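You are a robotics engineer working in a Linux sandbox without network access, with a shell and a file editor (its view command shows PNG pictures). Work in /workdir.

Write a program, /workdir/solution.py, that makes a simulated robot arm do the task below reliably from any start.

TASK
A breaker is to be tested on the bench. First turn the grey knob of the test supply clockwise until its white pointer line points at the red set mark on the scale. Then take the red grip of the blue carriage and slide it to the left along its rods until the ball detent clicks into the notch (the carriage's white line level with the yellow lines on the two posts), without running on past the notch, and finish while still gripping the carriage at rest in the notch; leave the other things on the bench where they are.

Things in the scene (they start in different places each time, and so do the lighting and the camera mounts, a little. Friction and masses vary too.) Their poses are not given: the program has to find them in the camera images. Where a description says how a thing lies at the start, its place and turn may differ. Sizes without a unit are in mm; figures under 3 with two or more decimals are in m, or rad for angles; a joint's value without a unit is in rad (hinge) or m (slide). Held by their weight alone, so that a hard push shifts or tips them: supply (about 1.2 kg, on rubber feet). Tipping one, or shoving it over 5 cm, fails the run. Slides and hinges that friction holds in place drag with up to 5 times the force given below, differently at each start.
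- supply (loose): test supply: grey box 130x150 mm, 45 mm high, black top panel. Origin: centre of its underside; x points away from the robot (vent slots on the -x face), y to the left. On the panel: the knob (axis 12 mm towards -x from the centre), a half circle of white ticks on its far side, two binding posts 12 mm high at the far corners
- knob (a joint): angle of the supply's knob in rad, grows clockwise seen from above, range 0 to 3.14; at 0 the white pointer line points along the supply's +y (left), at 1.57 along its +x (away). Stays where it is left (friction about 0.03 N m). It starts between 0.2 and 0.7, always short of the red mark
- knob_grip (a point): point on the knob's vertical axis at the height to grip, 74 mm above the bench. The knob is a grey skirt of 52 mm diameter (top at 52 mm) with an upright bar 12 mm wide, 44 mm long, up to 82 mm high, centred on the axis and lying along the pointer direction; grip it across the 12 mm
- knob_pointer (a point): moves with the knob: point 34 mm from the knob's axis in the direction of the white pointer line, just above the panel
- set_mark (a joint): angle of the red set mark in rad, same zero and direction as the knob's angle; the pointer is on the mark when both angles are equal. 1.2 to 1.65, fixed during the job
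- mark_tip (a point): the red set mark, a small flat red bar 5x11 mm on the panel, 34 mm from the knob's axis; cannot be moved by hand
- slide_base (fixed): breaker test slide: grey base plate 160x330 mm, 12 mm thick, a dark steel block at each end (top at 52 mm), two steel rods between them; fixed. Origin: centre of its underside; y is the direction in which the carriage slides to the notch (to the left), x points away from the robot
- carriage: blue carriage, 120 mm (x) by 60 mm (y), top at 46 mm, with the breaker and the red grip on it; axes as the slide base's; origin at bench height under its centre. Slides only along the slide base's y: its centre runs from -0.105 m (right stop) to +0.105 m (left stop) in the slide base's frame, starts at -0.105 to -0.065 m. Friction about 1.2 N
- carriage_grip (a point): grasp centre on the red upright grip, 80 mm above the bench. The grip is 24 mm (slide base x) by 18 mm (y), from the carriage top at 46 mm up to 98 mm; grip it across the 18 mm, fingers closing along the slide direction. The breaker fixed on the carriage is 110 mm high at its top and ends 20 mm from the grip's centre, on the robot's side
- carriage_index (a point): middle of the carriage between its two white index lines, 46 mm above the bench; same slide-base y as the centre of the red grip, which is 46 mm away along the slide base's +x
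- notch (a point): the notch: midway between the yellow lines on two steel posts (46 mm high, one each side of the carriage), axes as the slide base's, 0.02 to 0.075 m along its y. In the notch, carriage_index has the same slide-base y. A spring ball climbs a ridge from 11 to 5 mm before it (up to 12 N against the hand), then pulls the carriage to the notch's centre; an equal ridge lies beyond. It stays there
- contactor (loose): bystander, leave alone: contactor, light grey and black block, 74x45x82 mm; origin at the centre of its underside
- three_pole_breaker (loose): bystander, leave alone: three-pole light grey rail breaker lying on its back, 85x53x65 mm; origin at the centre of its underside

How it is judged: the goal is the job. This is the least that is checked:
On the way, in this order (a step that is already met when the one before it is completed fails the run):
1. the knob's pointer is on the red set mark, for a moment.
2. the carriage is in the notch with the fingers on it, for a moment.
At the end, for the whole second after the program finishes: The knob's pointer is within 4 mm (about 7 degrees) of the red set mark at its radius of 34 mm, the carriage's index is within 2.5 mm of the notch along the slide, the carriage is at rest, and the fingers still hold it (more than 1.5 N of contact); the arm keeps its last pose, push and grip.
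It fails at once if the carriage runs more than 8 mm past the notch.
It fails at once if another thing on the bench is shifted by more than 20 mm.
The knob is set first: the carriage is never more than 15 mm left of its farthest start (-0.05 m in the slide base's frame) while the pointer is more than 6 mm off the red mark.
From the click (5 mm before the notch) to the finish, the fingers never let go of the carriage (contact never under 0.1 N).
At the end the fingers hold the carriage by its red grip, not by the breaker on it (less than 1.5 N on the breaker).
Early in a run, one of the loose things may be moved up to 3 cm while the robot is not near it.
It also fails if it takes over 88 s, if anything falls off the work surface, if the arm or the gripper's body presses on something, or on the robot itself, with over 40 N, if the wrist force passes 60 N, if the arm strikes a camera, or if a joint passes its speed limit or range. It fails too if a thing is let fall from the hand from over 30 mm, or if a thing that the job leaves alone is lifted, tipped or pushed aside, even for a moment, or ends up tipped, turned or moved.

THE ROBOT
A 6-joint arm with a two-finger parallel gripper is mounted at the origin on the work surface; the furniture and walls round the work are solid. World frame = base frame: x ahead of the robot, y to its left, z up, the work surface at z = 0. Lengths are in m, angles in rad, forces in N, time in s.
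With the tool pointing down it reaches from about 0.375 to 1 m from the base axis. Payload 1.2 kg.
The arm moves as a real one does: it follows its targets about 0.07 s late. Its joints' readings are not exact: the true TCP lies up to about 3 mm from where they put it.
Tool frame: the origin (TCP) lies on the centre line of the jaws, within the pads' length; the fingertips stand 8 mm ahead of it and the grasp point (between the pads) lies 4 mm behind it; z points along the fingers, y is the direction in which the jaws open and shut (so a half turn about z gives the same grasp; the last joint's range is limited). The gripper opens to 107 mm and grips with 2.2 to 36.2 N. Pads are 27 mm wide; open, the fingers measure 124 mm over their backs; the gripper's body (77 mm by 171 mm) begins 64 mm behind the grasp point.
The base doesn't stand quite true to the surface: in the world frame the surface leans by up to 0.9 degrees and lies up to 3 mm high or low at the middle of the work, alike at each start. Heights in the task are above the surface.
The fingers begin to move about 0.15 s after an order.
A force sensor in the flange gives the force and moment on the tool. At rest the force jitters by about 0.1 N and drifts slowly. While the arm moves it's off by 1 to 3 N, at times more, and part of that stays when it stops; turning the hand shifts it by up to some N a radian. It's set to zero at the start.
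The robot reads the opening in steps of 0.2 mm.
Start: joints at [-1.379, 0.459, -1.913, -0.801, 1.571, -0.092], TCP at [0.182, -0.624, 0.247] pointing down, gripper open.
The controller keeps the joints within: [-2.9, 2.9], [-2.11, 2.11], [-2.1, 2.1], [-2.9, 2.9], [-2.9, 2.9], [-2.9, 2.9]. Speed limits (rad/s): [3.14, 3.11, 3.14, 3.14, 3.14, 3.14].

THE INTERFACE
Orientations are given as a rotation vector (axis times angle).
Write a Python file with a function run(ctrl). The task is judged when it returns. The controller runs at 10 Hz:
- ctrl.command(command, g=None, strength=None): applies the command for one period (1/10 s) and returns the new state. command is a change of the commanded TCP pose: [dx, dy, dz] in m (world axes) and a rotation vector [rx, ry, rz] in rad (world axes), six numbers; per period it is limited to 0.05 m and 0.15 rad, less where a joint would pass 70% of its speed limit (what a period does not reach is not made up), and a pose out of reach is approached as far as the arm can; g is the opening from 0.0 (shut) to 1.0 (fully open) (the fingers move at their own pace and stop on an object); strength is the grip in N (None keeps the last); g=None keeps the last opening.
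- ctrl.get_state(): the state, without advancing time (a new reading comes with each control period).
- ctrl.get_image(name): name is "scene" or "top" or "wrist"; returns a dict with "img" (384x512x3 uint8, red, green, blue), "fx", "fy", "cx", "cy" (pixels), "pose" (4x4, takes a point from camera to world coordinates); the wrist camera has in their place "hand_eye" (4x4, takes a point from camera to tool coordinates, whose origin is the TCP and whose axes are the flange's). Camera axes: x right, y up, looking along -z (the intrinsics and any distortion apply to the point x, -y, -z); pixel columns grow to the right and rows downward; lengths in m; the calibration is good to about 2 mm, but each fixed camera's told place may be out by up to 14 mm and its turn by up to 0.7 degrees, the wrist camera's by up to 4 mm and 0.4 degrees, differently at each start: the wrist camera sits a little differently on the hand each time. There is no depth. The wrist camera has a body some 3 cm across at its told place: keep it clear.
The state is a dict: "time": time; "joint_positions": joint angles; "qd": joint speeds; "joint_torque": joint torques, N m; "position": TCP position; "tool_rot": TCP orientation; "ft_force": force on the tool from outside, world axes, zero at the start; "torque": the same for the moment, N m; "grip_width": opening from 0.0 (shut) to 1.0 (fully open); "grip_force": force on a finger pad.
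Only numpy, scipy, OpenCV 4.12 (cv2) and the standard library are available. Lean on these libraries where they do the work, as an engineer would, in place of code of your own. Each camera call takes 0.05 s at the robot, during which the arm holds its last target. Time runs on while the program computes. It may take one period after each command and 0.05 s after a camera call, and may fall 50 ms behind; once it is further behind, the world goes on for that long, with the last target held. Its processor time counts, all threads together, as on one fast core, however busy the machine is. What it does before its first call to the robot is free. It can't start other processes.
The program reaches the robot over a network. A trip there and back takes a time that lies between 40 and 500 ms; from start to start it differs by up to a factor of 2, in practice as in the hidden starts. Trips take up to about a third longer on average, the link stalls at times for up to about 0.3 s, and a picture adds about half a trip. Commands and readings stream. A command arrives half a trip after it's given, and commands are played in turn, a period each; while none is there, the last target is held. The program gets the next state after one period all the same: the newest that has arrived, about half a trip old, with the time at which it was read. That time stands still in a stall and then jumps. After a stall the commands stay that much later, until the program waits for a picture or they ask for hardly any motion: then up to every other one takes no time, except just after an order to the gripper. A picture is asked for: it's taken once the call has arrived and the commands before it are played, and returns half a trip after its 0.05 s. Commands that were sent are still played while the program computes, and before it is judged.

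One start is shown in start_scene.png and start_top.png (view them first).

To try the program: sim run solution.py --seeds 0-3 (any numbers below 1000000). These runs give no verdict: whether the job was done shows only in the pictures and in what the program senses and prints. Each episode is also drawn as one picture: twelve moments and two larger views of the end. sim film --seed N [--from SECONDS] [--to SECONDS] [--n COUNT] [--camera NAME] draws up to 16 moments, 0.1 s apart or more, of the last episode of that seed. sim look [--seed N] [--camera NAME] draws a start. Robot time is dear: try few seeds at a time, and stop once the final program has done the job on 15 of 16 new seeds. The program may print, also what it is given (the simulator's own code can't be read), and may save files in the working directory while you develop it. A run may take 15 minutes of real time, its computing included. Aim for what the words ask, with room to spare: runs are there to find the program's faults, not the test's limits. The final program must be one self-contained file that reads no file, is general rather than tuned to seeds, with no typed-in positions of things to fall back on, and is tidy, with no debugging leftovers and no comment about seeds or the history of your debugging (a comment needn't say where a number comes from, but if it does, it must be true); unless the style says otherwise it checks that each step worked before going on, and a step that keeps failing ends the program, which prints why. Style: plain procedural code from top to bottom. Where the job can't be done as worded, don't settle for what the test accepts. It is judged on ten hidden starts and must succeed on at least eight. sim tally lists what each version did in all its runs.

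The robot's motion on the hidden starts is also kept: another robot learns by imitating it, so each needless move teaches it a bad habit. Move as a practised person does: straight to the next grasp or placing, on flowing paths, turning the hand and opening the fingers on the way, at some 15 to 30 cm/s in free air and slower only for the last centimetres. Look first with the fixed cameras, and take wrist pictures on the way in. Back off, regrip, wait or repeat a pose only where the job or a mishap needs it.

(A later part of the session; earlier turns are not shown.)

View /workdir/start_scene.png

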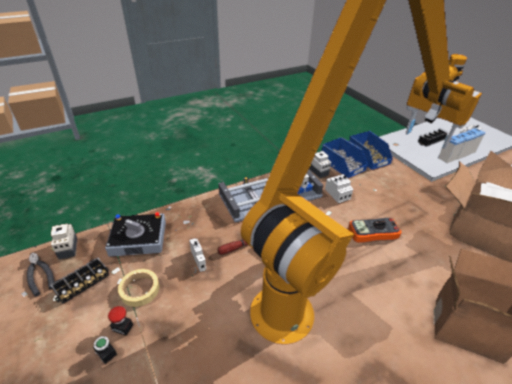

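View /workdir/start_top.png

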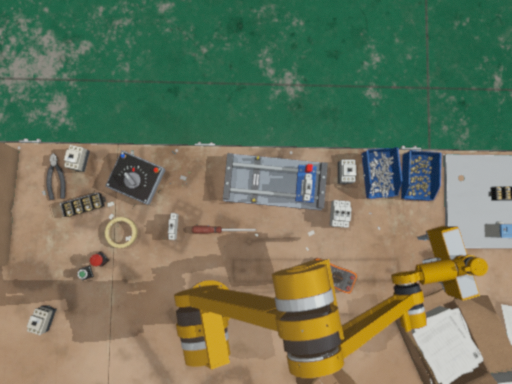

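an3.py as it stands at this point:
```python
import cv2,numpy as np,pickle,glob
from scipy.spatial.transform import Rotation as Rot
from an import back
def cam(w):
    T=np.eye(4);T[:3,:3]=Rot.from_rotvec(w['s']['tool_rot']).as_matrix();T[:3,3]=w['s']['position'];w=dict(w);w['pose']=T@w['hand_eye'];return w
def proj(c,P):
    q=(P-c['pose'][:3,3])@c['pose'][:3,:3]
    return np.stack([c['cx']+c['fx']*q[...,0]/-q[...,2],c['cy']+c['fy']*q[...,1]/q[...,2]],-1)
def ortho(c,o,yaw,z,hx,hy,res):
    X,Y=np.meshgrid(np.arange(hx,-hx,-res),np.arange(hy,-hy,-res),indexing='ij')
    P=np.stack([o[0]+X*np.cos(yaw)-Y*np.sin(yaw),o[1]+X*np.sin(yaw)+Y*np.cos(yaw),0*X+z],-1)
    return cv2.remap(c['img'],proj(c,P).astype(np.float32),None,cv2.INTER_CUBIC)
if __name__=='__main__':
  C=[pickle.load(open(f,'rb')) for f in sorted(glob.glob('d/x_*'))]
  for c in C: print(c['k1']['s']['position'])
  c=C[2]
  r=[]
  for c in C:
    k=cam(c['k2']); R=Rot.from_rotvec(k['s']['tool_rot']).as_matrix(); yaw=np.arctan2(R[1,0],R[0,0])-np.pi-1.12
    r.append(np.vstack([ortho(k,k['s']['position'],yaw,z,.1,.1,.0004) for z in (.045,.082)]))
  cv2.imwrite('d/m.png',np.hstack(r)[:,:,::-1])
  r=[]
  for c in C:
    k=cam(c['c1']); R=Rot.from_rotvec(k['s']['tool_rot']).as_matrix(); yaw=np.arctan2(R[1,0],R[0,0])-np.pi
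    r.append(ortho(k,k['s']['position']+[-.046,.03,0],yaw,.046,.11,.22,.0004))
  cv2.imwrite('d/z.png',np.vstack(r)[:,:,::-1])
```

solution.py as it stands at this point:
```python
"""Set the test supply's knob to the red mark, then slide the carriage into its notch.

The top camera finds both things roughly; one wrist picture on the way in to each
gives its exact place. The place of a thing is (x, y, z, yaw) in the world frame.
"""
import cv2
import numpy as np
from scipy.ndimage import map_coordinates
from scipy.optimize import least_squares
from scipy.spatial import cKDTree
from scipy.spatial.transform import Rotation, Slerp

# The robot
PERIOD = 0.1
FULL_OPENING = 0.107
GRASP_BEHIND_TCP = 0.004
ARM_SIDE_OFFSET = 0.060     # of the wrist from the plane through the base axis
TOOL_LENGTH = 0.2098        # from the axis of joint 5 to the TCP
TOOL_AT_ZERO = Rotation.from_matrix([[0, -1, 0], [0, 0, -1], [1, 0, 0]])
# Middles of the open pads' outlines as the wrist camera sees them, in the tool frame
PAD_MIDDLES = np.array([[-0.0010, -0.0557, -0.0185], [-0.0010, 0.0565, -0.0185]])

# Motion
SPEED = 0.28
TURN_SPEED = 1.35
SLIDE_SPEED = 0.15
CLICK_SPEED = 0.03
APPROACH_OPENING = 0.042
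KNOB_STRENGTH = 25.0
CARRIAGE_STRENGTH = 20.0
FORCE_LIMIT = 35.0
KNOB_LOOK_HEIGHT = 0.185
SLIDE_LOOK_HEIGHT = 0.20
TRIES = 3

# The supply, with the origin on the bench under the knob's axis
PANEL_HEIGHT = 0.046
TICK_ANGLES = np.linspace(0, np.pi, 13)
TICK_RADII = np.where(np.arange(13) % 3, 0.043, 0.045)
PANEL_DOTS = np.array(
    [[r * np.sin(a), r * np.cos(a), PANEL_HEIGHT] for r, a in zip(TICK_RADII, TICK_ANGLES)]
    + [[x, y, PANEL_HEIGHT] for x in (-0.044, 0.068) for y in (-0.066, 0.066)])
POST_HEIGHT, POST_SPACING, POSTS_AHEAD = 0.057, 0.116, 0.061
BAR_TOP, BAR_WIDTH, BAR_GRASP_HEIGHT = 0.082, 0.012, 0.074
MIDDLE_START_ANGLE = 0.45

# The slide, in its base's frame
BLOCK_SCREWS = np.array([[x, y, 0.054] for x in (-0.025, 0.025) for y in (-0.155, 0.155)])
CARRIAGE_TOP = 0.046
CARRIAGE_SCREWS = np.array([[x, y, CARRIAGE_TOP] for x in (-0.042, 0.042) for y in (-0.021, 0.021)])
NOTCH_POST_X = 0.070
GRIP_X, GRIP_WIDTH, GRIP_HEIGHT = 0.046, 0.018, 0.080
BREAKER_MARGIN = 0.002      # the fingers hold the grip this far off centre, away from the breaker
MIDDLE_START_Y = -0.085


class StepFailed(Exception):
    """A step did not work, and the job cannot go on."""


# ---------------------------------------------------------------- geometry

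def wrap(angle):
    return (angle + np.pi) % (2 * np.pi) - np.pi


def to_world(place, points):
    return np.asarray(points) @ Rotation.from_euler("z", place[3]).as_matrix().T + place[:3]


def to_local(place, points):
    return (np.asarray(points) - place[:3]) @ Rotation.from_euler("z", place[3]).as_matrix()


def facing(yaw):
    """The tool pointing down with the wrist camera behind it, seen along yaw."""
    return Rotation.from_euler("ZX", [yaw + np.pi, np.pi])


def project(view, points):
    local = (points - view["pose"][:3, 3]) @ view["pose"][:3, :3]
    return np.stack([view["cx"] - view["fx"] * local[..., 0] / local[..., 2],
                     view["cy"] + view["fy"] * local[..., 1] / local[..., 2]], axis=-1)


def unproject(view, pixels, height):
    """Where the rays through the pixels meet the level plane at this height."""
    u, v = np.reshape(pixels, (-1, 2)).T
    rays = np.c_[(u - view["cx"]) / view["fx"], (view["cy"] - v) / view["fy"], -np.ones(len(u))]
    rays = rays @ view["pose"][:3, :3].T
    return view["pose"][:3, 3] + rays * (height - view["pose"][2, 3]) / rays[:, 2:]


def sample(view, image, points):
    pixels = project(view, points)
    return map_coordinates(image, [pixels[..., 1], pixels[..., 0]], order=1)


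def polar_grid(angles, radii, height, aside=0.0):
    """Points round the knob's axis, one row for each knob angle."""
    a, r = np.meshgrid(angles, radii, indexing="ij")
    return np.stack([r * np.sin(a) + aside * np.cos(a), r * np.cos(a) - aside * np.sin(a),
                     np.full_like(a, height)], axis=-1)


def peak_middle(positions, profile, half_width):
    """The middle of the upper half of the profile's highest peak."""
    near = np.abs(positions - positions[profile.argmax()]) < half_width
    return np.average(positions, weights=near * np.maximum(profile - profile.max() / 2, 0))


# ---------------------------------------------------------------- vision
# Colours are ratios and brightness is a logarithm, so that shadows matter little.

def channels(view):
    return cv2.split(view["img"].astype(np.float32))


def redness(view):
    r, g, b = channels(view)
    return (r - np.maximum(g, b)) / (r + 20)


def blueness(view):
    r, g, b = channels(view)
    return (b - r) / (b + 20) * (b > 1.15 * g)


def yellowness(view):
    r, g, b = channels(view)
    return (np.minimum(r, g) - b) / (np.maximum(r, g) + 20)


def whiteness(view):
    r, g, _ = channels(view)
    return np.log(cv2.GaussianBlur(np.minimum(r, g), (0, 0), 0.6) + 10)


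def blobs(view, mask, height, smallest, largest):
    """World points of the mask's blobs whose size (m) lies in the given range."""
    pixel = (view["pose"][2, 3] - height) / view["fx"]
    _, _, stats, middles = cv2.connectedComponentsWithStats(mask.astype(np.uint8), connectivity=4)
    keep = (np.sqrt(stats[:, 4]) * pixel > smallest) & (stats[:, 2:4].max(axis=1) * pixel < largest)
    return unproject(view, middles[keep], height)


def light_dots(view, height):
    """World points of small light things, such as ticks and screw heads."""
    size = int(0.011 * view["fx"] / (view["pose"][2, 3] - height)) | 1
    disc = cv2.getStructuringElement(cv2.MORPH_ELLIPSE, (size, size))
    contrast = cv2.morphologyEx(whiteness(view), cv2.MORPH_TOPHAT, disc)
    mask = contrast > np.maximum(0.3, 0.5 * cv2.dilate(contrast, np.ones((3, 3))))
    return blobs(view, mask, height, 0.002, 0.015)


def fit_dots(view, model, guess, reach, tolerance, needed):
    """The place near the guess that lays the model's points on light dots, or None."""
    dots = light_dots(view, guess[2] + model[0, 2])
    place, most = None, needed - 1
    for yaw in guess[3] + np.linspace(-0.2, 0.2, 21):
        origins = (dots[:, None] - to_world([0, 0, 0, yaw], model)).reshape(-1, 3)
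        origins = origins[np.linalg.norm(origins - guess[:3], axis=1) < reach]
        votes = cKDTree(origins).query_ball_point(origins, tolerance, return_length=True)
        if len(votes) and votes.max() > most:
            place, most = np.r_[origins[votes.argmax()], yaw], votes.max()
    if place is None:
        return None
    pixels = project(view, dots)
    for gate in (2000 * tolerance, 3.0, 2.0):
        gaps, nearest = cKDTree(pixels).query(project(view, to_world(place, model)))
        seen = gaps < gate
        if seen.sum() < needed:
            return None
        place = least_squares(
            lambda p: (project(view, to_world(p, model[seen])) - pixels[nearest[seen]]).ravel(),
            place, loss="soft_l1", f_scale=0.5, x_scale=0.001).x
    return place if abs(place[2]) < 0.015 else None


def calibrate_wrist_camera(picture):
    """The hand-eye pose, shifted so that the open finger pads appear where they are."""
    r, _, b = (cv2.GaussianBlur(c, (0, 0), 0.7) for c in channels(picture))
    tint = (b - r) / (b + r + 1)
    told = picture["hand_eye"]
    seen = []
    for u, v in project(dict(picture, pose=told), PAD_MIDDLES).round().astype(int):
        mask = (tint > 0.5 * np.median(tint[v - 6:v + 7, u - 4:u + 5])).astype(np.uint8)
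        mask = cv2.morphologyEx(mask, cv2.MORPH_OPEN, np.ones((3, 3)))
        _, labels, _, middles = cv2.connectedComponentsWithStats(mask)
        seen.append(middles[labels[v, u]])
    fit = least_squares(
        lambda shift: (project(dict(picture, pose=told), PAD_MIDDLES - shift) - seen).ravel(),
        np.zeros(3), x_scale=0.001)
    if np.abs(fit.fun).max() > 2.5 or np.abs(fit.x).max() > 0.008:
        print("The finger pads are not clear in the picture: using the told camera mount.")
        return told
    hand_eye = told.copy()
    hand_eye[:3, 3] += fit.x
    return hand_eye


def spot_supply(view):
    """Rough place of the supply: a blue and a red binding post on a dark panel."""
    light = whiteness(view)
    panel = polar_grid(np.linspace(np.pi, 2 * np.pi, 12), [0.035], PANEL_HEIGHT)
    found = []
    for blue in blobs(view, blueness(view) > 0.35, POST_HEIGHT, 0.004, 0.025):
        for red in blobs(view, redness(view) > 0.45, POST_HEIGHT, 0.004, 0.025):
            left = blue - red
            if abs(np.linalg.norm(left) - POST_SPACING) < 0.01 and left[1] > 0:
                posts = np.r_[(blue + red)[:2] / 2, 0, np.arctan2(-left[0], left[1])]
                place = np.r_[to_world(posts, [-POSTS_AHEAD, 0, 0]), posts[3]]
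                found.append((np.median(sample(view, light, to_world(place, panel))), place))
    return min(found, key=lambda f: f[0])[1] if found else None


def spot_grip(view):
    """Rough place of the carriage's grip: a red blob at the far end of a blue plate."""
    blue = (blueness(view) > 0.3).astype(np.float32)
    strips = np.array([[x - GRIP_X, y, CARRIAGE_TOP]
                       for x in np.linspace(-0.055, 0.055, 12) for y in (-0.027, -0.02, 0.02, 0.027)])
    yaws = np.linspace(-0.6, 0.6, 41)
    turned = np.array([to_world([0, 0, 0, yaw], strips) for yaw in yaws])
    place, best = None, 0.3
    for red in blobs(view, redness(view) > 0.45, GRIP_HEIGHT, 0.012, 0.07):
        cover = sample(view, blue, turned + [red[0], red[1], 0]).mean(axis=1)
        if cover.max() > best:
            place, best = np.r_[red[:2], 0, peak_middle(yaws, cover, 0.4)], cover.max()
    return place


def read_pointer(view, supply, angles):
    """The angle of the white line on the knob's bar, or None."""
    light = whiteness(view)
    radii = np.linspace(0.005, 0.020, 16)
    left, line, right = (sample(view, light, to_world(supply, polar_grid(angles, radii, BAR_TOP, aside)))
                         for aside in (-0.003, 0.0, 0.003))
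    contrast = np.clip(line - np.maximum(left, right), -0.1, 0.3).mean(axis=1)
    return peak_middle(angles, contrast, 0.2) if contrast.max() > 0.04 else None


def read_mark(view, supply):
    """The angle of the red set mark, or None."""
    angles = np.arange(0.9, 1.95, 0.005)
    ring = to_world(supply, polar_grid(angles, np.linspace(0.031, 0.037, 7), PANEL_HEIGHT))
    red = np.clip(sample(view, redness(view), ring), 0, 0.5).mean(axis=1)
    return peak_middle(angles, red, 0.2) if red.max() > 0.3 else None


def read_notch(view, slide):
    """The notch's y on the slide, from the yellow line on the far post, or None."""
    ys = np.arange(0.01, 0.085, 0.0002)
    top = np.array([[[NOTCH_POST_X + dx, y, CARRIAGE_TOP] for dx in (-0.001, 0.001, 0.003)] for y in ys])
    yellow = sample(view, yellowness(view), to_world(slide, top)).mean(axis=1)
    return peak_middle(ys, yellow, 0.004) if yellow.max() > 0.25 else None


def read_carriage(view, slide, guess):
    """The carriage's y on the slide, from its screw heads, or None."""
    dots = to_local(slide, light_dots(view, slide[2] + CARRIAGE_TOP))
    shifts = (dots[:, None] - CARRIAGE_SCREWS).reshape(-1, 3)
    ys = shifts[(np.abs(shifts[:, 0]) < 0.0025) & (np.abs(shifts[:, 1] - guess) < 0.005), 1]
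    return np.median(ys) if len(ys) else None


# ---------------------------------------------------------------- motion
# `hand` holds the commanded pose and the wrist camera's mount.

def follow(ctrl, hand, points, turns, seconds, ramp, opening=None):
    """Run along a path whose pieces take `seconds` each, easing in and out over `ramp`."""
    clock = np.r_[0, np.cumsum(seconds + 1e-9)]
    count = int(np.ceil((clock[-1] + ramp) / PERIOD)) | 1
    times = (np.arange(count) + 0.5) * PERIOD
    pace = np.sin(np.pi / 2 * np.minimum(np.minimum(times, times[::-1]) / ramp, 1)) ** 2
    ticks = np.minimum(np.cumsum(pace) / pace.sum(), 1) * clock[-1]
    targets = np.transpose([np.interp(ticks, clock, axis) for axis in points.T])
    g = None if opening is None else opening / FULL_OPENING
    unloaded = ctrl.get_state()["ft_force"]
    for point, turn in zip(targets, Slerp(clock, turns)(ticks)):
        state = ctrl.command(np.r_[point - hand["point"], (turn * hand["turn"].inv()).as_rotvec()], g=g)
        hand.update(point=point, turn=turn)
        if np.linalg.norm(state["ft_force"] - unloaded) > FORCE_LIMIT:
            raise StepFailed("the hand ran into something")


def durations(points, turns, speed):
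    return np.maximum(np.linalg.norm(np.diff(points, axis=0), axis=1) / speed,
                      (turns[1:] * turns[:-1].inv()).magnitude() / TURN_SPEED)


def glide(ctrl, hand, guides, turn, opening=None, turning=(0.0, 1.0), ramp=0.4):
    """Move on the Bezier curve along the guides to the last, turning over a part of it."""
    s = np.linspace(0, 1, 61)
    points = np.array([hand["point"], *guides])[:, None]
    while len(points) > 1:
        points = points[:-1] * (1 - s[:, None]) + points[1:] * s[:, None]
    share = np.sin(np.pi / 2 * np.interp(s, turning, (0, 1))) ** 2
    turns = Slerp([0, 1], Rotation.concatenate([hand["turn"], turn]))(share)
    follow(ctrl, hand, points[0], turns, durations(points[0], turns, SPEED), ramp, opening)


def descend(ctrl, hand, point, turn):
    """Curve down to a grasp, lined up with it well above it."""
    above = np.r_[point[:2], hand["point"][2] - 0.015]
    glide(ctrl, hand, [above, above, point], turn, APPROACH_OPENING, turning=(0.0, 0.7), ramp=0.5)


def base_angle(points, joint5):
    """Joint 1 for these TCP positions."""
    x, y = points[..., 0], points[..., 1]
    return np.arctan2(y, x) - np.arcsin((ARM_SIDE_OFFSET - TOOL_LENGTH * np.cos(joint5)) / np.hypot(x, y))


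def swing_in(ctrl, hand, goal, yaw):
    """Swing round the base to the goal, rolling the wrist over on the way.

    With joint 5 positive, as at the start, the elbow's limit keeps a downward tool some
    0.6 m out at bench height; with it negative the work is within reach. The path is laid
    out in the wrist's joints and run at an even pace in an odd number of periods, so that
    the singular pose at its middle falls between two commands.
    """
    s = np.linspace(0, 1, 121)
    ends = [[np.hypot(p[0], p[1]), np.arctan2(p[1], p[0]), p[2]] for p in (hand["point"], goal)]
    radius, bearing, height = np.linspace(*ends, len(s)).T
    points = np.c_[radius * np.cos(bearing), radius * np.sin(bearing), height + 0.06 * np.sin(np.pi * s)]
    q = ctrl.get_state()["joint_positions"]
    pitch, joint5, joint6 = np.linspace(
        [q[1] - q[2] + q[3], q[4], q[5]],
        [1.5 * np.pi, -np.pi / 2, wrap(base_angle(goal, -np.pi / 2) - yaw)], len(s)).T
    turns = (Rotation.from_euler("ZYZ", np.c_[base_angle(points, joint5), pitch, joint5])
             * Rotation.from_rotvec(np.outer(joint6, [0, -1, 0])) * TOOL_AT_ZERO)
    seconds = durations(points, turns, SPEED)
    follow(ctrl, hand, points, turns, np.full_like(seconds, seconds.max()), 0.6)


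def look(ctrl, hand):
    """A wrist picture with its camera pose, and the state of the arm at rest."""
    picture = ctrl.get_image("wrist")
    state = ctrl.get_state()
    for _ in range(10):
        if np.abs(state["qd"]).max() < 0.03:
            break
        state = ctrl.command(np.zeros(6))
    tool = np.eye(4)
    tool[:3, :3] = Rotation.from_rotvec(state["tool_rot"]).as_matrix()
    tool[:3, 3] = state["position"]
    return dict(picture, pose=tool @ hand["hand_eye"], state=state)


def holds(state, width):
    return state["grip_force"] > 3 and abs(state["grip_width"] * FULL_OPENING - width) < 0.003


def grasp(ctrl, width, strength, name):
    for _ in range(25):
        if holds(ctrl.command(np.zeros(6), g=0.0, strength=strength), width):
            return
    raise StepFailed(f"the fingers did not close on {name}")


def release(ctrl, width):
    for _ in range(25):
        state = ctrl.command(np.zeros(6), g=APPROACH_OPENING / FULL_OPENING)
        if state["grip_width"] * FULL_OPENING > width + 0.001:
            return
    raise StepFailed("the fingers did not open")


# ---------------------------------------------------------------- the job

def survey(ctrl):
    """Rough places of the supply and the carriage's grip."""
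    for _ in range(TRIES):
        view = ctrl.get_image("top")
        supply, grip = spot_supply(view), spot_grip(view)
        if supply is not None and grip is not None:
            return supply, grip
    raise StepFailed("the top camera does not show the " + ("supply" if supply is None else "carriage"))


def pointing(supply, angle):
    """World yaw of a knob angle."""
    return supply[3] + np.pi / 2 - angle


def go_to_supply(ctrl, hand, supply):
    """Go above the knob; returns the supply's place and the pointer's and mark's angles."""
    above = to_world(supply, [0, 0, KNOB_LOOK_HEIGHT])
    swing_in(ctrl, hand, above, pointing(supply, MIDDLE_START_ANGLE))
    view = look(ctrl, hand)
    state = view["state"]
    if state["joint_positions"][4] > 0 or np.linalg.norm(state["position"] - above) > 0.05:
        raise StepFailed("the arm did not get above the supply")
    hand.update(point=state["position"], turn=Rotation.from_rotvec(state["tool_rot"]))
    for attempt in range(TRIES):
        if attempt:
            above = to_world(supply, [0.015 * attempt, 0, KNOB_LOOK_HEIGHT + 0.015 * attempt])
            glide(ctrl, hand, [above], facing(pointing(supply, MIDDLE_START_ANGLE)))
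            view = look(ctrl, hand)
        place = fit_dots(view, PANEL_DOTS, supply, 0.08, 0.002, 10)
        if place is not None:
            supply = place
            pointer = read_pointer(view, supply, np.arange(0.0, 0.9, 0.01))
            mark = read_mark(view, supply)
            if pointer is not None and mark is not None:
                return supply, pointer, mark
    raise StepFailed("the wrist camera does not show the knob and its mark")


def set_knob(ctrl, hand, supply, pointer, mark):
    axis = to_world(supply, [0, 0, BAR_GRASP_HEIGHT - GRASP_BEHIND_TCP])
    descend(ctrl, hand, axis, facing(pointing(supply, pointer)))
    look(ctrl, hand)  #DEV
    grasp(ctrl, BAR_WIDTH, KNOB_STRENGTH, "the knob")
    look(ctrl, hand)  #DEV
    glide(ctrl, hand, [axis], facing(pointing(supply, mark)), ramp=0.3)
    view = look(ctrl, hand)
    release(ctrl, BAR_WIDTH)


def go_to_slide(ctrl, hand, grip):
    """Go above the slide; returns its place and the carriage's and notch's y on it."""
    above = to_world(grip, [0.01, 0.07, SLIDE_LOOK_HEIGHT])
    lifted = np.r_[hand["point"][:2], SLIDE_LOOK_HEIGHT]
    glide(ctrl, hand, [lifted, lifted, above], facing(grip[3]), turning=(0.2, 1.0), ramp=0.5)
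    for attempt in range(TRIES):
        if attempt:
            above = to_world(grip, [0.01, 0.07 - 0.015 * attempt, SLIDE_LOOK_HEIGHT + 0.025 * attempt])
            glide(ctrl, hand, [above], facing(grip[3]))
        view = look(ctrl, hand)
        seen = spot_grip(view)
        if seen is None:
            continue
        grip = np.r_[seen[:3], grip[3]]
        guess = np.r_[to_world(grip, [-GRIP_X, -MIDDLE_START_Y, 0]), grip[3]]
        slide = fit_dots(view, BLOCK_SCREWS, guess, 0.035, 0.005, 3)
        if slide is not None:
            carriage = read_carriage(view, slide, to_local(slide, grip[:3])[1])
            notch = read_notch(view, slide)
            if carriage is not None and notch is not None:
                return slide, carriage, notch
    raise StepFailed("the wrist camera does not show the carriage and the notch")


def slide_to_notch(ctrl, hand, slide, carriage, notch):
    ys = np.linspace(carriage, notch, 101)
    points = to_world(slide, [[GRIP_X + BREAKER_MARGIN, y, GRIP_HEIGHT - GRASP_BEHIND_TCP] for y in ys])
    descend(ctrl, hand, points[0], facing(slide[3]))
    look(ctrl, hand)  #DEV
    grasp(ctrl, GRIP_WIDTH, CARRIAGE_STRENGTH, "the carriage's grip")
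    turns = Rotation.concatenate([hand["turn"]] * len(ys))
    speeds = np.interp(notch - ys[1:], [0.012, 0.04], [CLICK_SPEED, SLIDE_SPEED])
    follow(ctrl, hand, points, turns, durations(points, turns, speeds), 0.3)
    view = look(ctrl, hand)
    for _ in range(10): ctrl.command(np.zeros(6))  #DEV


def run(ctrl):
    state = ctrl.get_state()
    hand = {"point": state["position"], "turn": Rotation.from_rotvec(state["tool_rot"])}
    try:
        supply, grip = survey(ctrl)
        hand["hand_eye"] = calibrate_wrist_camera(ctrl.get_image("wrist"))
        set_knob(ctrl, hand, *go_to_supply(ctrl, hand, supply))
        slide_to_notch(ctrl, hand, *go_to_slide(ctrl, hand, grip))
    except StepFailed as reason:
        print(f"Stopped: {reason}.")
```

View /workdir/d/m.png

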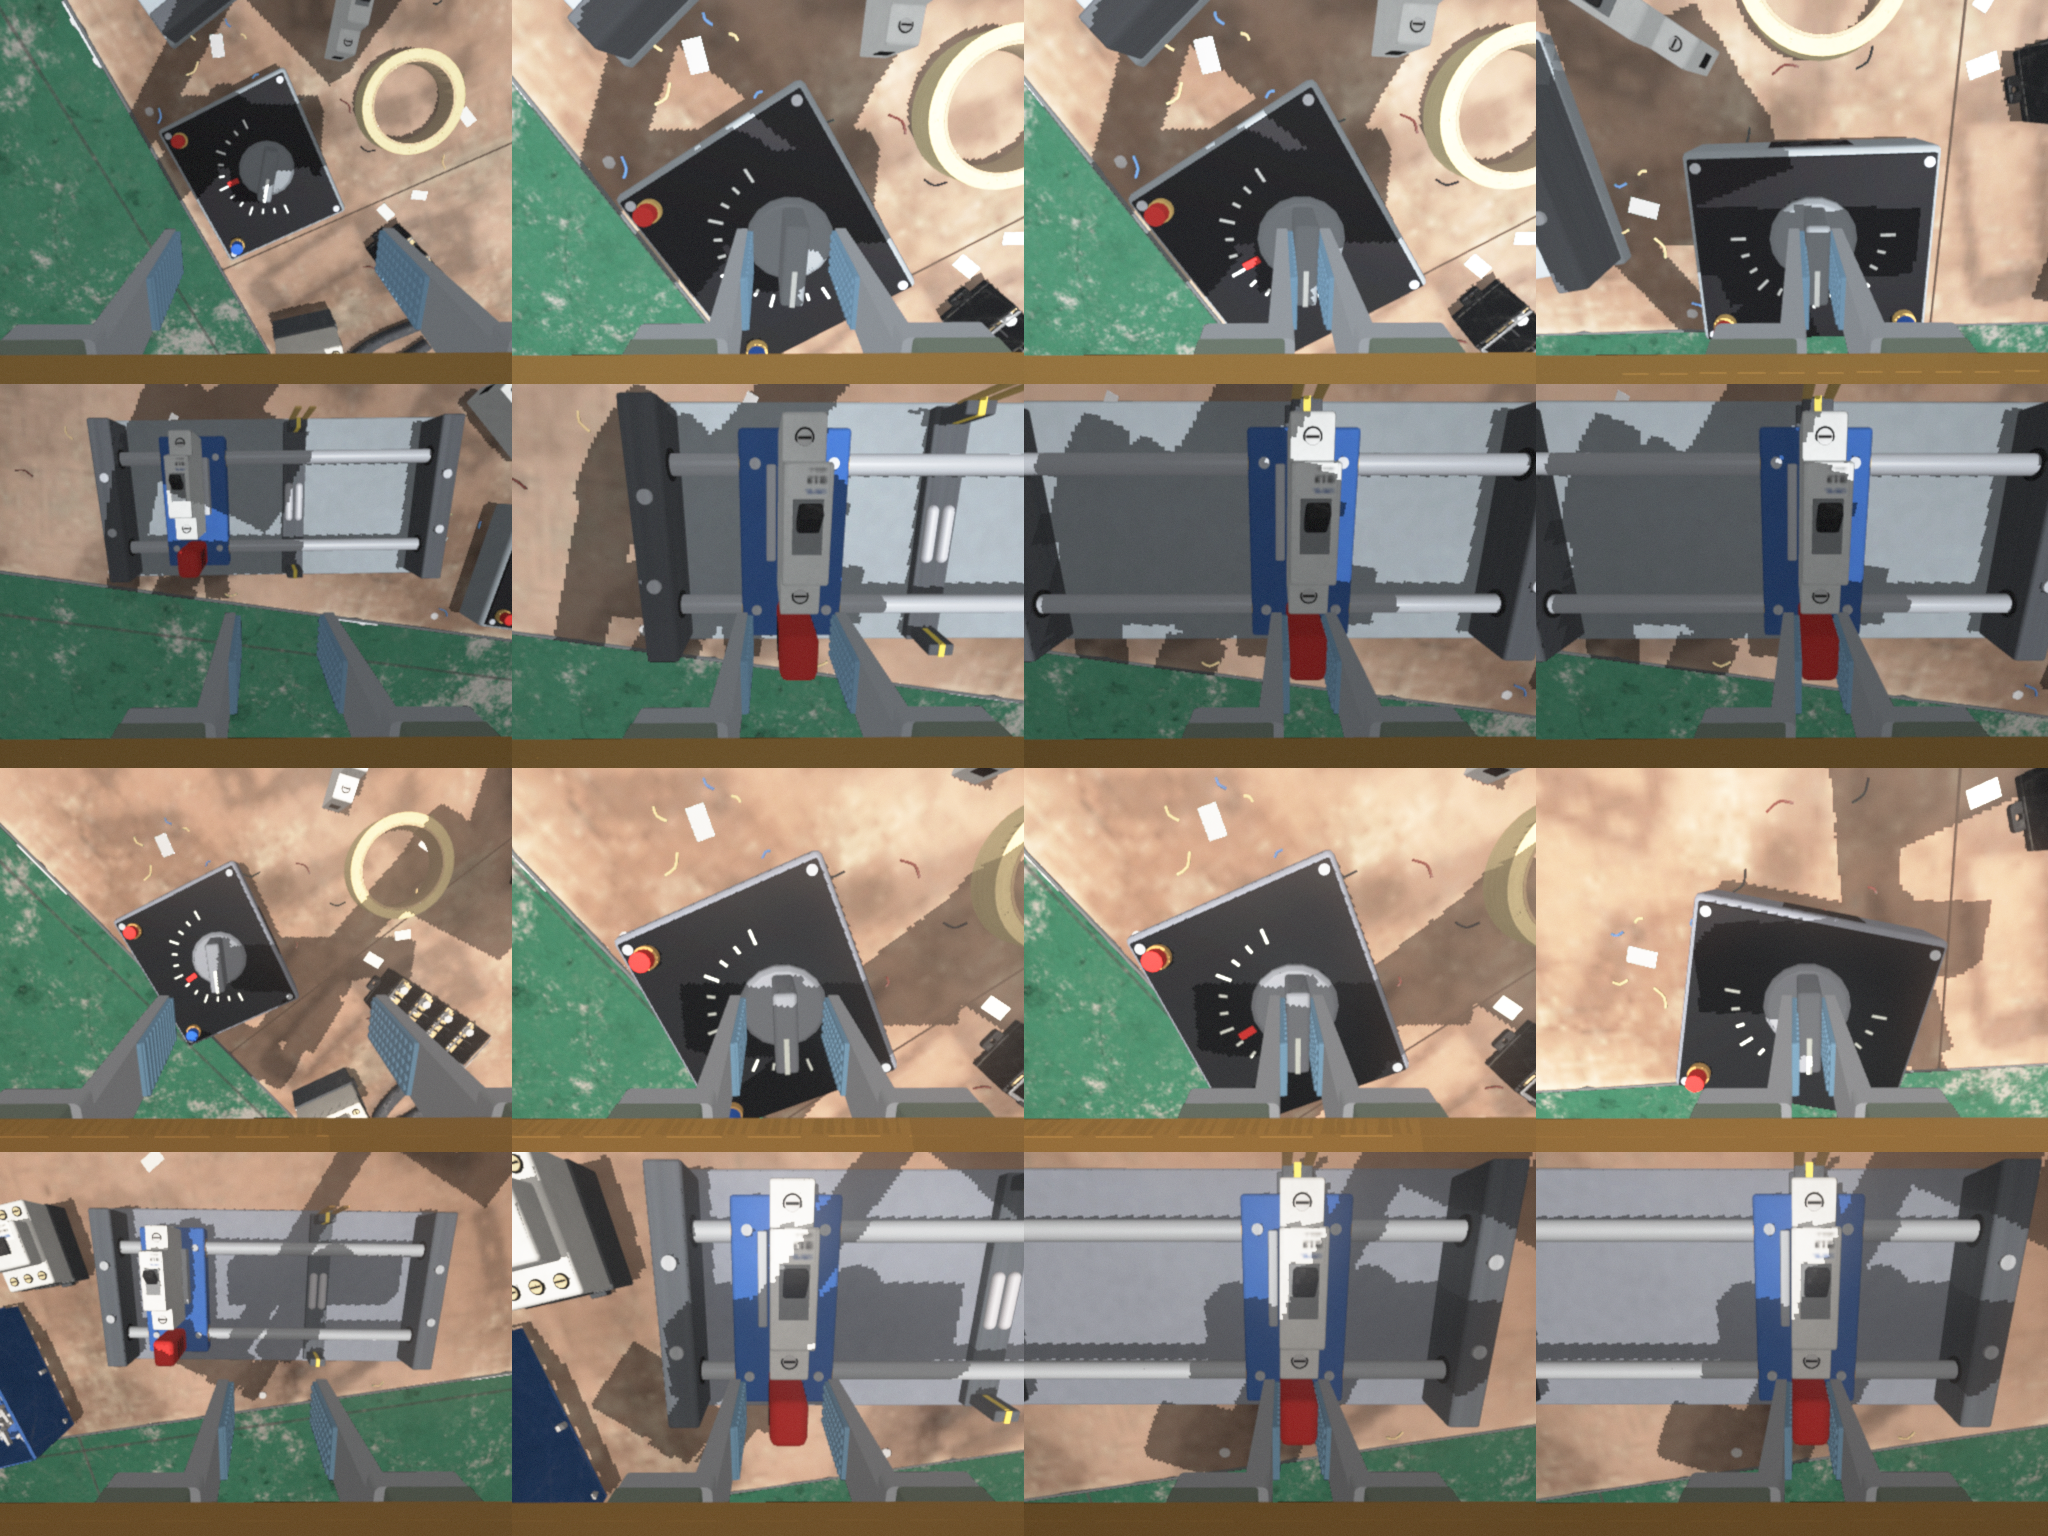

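```bash
cd /workdir; cat > an5.py <<'E'
from solution import *
import pickle,glob
from an3 import cam,ortho
np.set_printoptions(precision=2,suppress=True,linewidth=200)
U=[1e3,1e3,1e3,57.3]; out=[]
for f in sorted(glob.glob('d/r_*')):
    log,pics=pickle.load(open(f,'rb')); P=[p[2] for p in pics]
    he=calibrate_wrist_camera(P[1]); s=spot_supply(P[0]); V=[None,None]+[cam(dict(p,hand_eye=he)) for p in P[2:]]
    for v in V[2:6]:
        s=fit_dots(v,PANEL_DOTS,s,.08,.002,7); R=Rotation.from_rotvec(v['s']['tool_rot'])
        print(s*U,'axis in tool',R.inv().apply(to_world(s,[0,0,.07])-v['s']['position'])*1e3,read_pointer(v,s,np.arange(0,2,.01)),read_mark(v,s))
    for v in V[7:9]:
        R=Rotation.from_rotvec(v['s']['tool_rot']); m=R.as_matrix(); yaw=np.arctan2(-m[1,0],-m[0,0])
        g=np.r_[to_world(np.r_[v['s']['position'][:2],0,yaw],[-.048,0,0]),yaw]
        c=fit_dots(v,CARRIAGE_SCREWS,g,.008,.002,3); print('carr',c*U,yaw*57.3,R.inv().apply(to_world(c,[.046,0,.076])-v['s']['position'])*1e3)
    out.append(ortho(v,to_world(c,[-.06,0,0]),c[3],c[2]+.046,.03,.04,.0001))
cv2.imwrite('d/m.png',np.hstack(out)[:,:,::-1])
E
python3 an5.py
```

View /workdir/d/m.png

```text
[424.14 222.58  -0.02  -0.05] axis in tool [ 17.3   -3.44 115.5 ] 0.5544209062329813 1.6109076542030516
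[423.9  221.95  -0.71   0.01] axis in tool [0.33 0.06 0.25] 0.5956836149832396 None
[423.84 221.87  -0.82  -0.05] axis in tool [ 0.56 -0.31  0.54] 0.5485963332688154 1.600093012211036
[423.68 221.91  -0.98  -0.59] axis in tool [ 0.54 -0.27  0.7 ] 1.5907203536915995 None
carr [ 416.15 -167.13   -0.18    8.82] 8.849368611872292 [ 2.22  1.32 -1.99]
Traceback (most recent call last):
  File "/workdir/an5.py", line 15, in <module>
    c=fit_dots(v,CARRIAGE_SCREWS,g,.008,.002,3); print('carr',c*U,yaw*57.3,R.inv().apply(to_world(c,[.046,0,.076])-v['s']['position'])*1e3)
                                                              ~^~
TypeError: can't multiply sequence by non-int of type 'NoneType'
```

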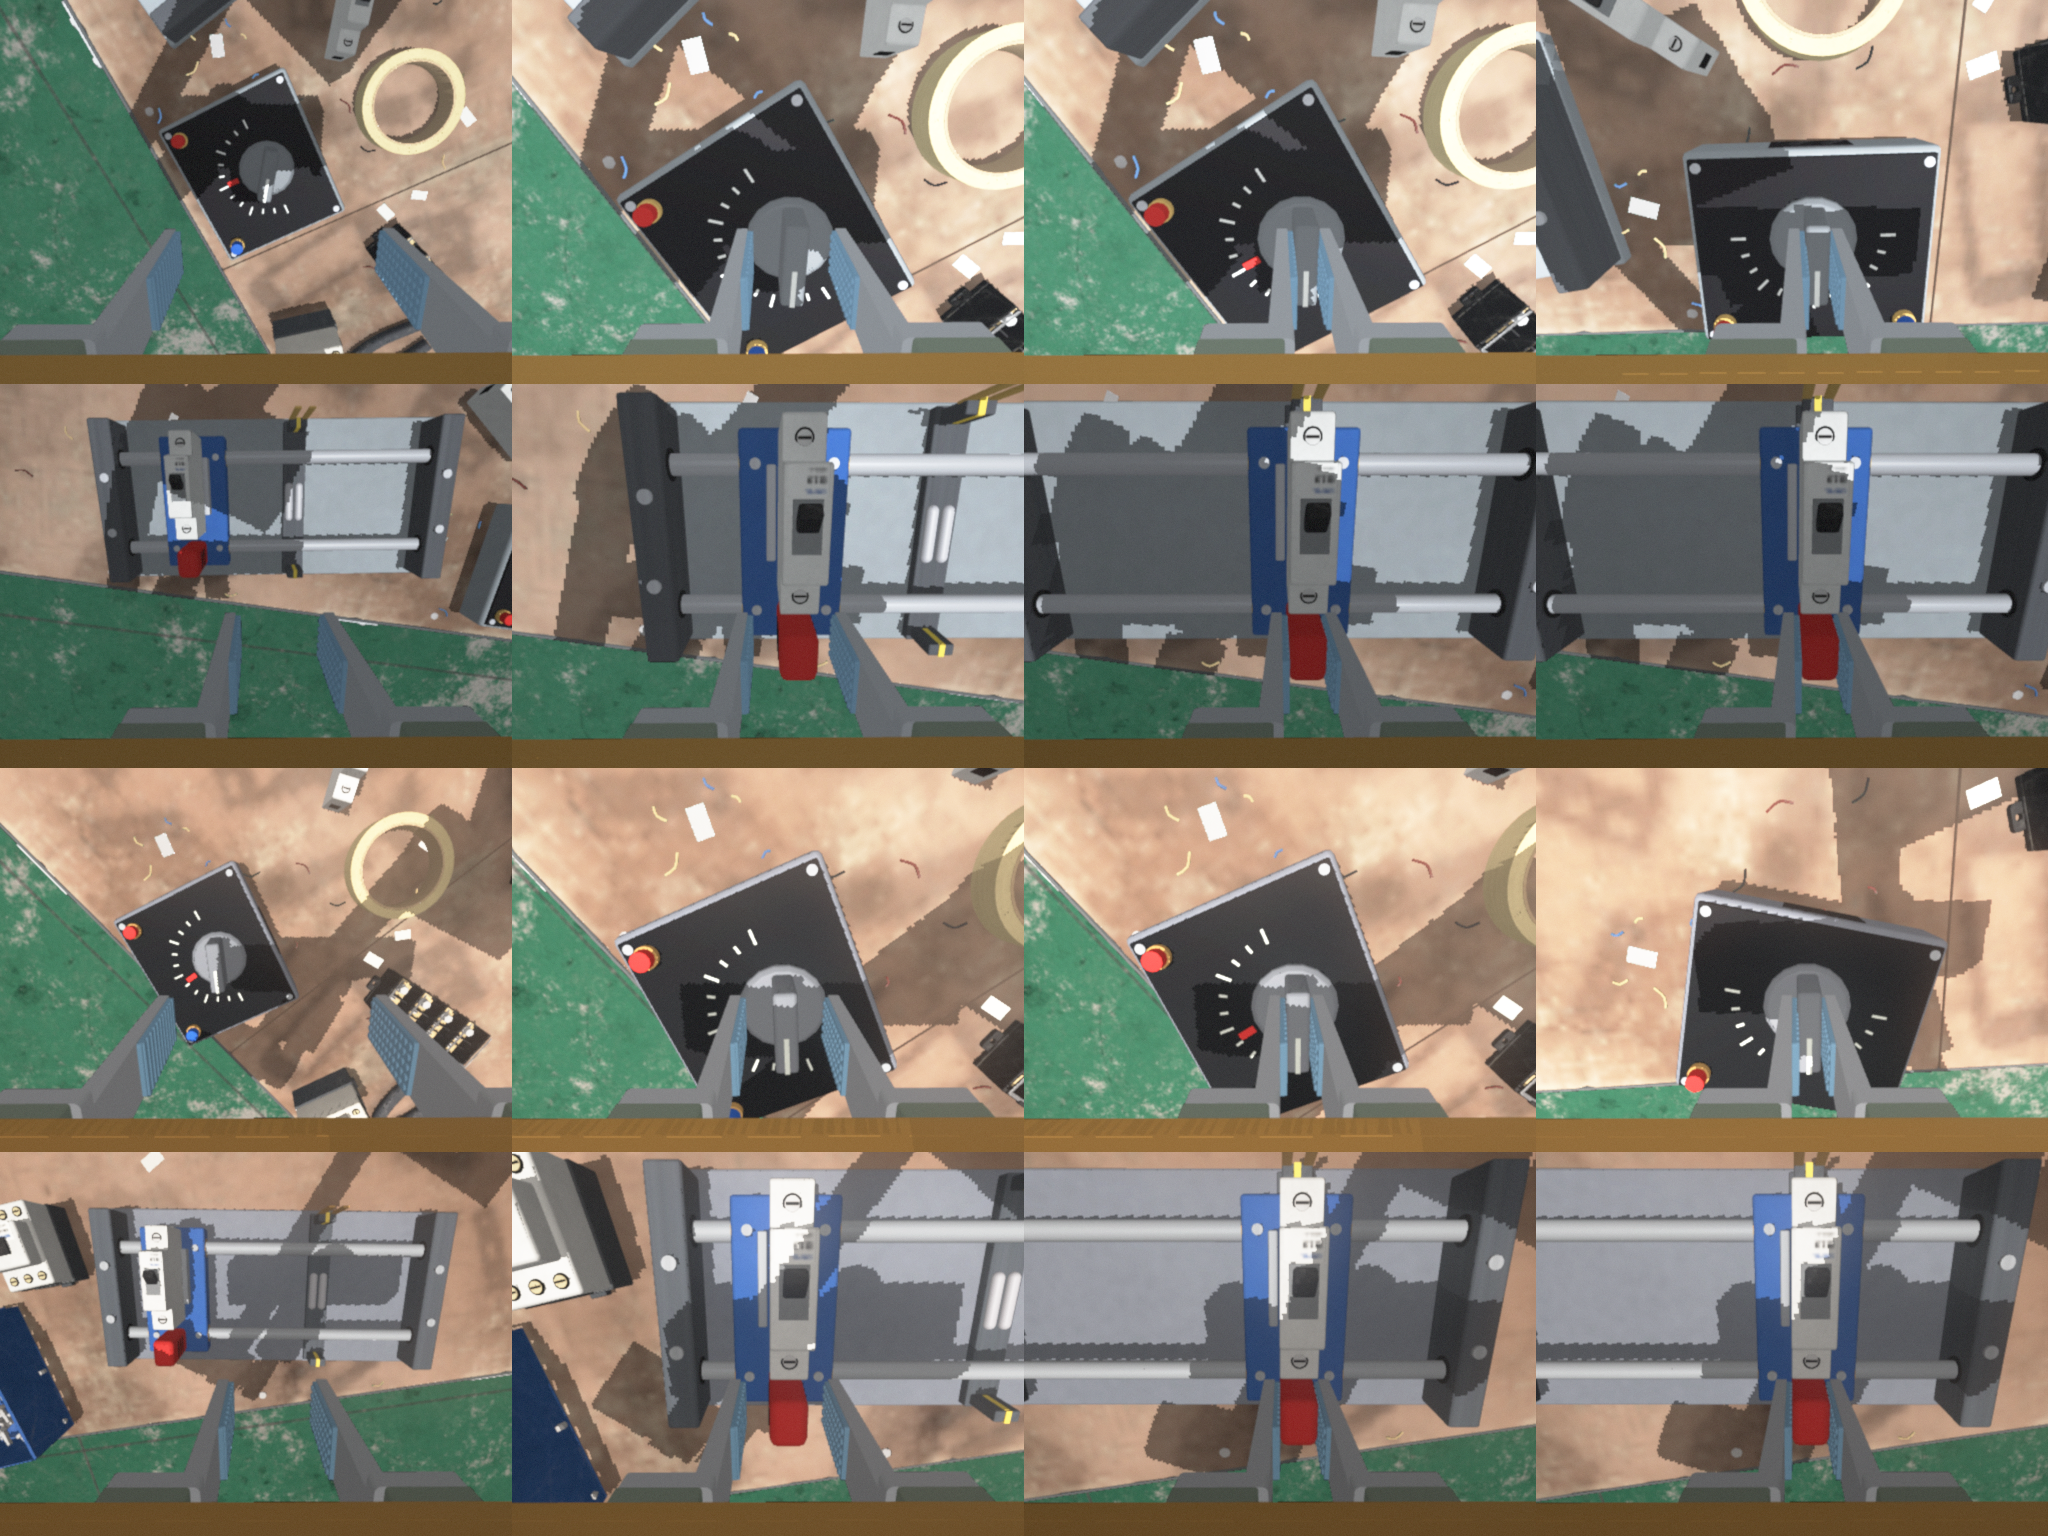

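```bash
cd /workdir; python3 - <<'E'
s=open('solution.py').read()
def cut(a,b,new):
    global s
    i=s.index(a); j=s.index(b,i) if b else len(s); s=s[:i]+new+s[j:]
cut('def read_notch','# ---------------------------------------------------------------- motion','''def across_slide(view, image, slide, xs, ys):
    """The image's profile along the slide at the carriage's height, averaged over xs."""
    x, y = np.meshgrid(xs, ys)
    points = np.stack([x, y, np.full_like(x, CARRIAGE_TOP)], axis=-1)
    return sample(view, image, to_world(slide, points)).mean(axis=1)


def read_notch(view, slide, post_x, ys):
    """The notch's y on the slide, from the yellow line on one post, or None."""
    yellow = across_slide(view, yellowness(view), slide, post_x + np.array([-0.001, 0.0, 0.001]), ys)
    return peak_middle(ys, yellow, 0.004) if yellow.max() > 0.3 else None


def read_carriage(view, slide, guess):
    """The carriage's y on the slide, from its two blue edges seen from above, or None."""
    ys = guess + np.arange(-0.045, 0.045, 0.0002)
    blue = ys[across_slide(view, blueness(view), slide, np.linspace(-0.055, -0.048, 8), ys) > 0.3]
    if len(blue) and abs(np.ptp(blue) - CARRIAGE_WIDTH) < 0.003:
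        return (blue[0] + blue[-1]) / 2
    return None


''')
s=s.replace('''CARRIAGE_TOP = 0.046
CARRIAGE_SCREWS = np.array([[x, y, CARRIAGE_TOP] for x in (-0.042, 0.042) for y in (-0.021, 0.021)])
NOTCH_POST_X = 0.070
''','''CARRIAGE_TOP, CARRIAGE_WIDTH = 0.046, 0.060
NOTCH_POST_X = 0.071
''')
s=s.replace('''KNOB_STRENGTH = 25.0
CARRIAGE_STRENGTH = 20.0
''','''STRENGTH = 28.0
''').replace('''TRIES = 3
''','''KNOB_TOLERANCE = 0.04
NOTCH_TOLERANCE = 0.0012
TRIES = 3
''')
s=s.replace('def grasp(ctrl, width, strength, name)','def grasp(ctrl, width, name)').replace('strength=strength','strength=STRENGTH').replace('- width) < 0.003','- width) < 0.0015')
cut('def set_knob','def go_to_slide','''def set_knob(ctrl, hand, supply, pointer, mark):
    axis = to_world(supply, [0, 0, BAR_GRASP_HEIGHT - GRASP_BEHIND_TCP])
    descend(ctrl, hand, axis, facing(pointing(supply, pointer)))
    grasp(ctrl, BAR_WIDTH, "the knob")
    for _ in range(TRIES):
        glide(ctrl, hand, [axis], facing(pointing(supply, mark)), ramp=0.3)
        # The bar lies flat between the pads, so the pointer points where the hand faces.
        # The picture tells whether the supply has turned along with it.
        view = look(ctrl, hand)
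        if not holds(view["state"], BAR_WIDTH):
            raise StepFailed("the knob slipped in the fingers")
        place = fit_dots(view, PANEL_DOTS, supply, 0.01, 0.002, 7)
        supply = supply if place is None else place
        miss = facing(pointing(supply, mark)) * Rotation.from_rotvec(view["state"]["tool_rot"]).inv()
        if miss.magnitude() < KNOB_TOLERANCE:
            print(f"The pointer is {np.degrees(miss.magnitude()):.1f} degrees from the mark.")
            release(ctrl, BAR_WIDTH)
            return
    raise StepFailed("the pointer does not come to the mark")


''')
cut('        if slide is not None:\n            carriage','    raise StepFailed("the wrist camera does not show the carriage','''        if slide is not None:
            notch = read_notch(view, slide, NOTCH_POST_X, np.arange(0.01, 0.085, 0.0002))
            if notch is not None:
                return slide, to_local(slide, grip[:3])[1], notch
''')
cut('def slide_to_notch','def run','''def grip_point(slide, y):
    """Where the TCP holds the carriage when that is at y on the slide."""
    return to_world(slide, [GRIP_X + BREAKER_MARGIN, y, GRIP_HEIGHT - GRASP_BEHIND_TCP])


def push(ctrl, hand, goal):
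    """Move straight to the goal, slowly over the detent's ridge at the end."""
    points = np.linspace(hand["point"], goal, 101)
    turns = Rotation.concatenate([hand["turn"]] * len(points))
    speeds = np.interp(np.linalg.norm(goal - points[1:], axis=1), [0.012, 0.04], [CLICK_SPEED, SLIDE_SPEED])
    follow(ctrl, hand, points, turns, durations(points, turns, speeds), 0.3)


def slide_to_notch(ctrl, hand, slide, start, notch):
    descend(ctrl, hand, grip_point(slide, start), facing(slide[3]))
    grasp(ctrl, GRIP_WIDTH, "the carriage's grip")
    goal = notch
    for _ in range(TRIES):
        push(ctrl, hand, grip_point(slide, goal))
        view = look(ctrl, hand)
        if not holds(view["state"], GRIP_WIDTH):
            raise StepFailed("the carriage's grip slipped from the fingers")
        carriage = read_carriage(view, slide, notch)
        line = read_notch(view, slide, -NOTCH_POST_X, notch + np.arange(-0.005, 0.005, 0.0002))
        if carriage is None or line is None:
            raise StepFailed("the wrist camera does not confirm that the carriage is in the notch")
        if abs(line - carriage) < NOTCH_TOLERANCE:
            print(f"The carriage is held {1000 * (carriage - line):+.1f} mm from the notch's centre.")
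            return
        goal += np.clip(line - carriage, -0.003, 0.003)
    raise StepFailed("the carriage does not settle in the notch")


''')
open('solution.py','w').write(s)
E
cat > an5.py <<'E'
from solution import *
import pickle,glob
from an3 import cam,ortho
np.set_printoptions(precision=2,suppress=True,linewidth=200)
U=[1e3,1e3,1e3,57.3]; out=[]
for f in sorted(glob.glob('d/r_*')):
    log,pics=pickle.load(open(f,'rb')); P=[p[2] for p in pics]
    he=calibrate_wrist_camera(P[1]); s=spot_supply(P[0]); V=[None,None]+[cam(dict(p,hand_eye=he)) for p in P[2:]]
    for v in V[2:6]:
        s=fit_dots(v,PANEL_DOTS,s,.08,.002,7); R=Rotation.from_rotvec(v['s']['tool_rot'])
        print(s*U,'axis in tool',R.inv().apply(to_world(s,[0,0,.07])-v['s']['position'])*1e3,read_pointer(v,s,np.arange(0,2,.01)),read_mark(v,s))
    g=np.r_[spot_grip(V[6])[:3],spot_grip(P[0])[3]]; sl=fit_dots(V[6],BLOCK_SCREWS,np.r_[to_world(g,[-GRIP_X,.085,0]),g[3]],.035,.005,3)
    ys=np.arange(.01,.085,.0002); n=read_notch(V[6],sl,.071,ys); c=to_local(sl,g[:3])[1]
    print(sl*U,'notch',n,read_notch(V[6],sl,-.071,ys),'carr',c,read_carriage(V[7],sl,c),'final',read_carriage(V[8],sl,n),read_notch(V[8],sl,-.071,n+np.arange(-.005,.005,.0002)))
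    out.append(ortho(V[8],to_world(sl,[-.06,n,0]),sl[3],sl[2]+.046,.03,.04,.0001))
cv2.imwrite('d/m.png',np.hstack(out)[:,:,::-1])
E
python3 an5.py
```

View /workdir/d/m.png

```text
[424.14 222.58  -0.02  -0.05] axis in tool [ 17.3   -3.44 115.5 ] 0.5544209062329813 1.6109076542030516
[423.9  221.95  -0.71   0.01] axis in tool [0.33 0.06 0.25] 0.5956836149832396 None
[423.84 221.87  -0.82  -0.05] axis in tool [ 0.56 -0.31  0.54] 0.5485963332688154 1.600093012211036
[423.68 221.91  -0.98  -0.59] axis in tool [ 0.54 -0.27  0.7 ] 1.5907203536915995 None
[404.89 -93.02  -1.98   8.88] notch 0.020542940347026795 0.020419575063488876 carr -0.07513487843826415 -0.07513487843826441 final 0.020142940347026524 0.02164126349836501
[442.11 217.7   -0.58 -14.96] axis in tool [ -4.42 -44.34 116.08] 0.3994459804562344 1.388166314867979
[442.08 217.18  -0.68 -14.87] axis in tool [ 0.29  0.   -0.25] 0.3393417166048031 None
[442.09 216.95  -0.96 -14.96] axis in tool [ 0.45 -0.13  0.22] 0.3719539365853552 1.3829553676168762
[442.14 216.86  -1.09 -15.51] axis in tool [ 0.43 -0.02  0.33] 1.410023074092128 None
[ 384.33 -237.32   -1.71   -9.88] notch 0.049886058600935 0.049500967942363985 carr -0.09191648423338235 -0.09321648423338261 final 0.04988605860093473 0.05020448975006615
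```

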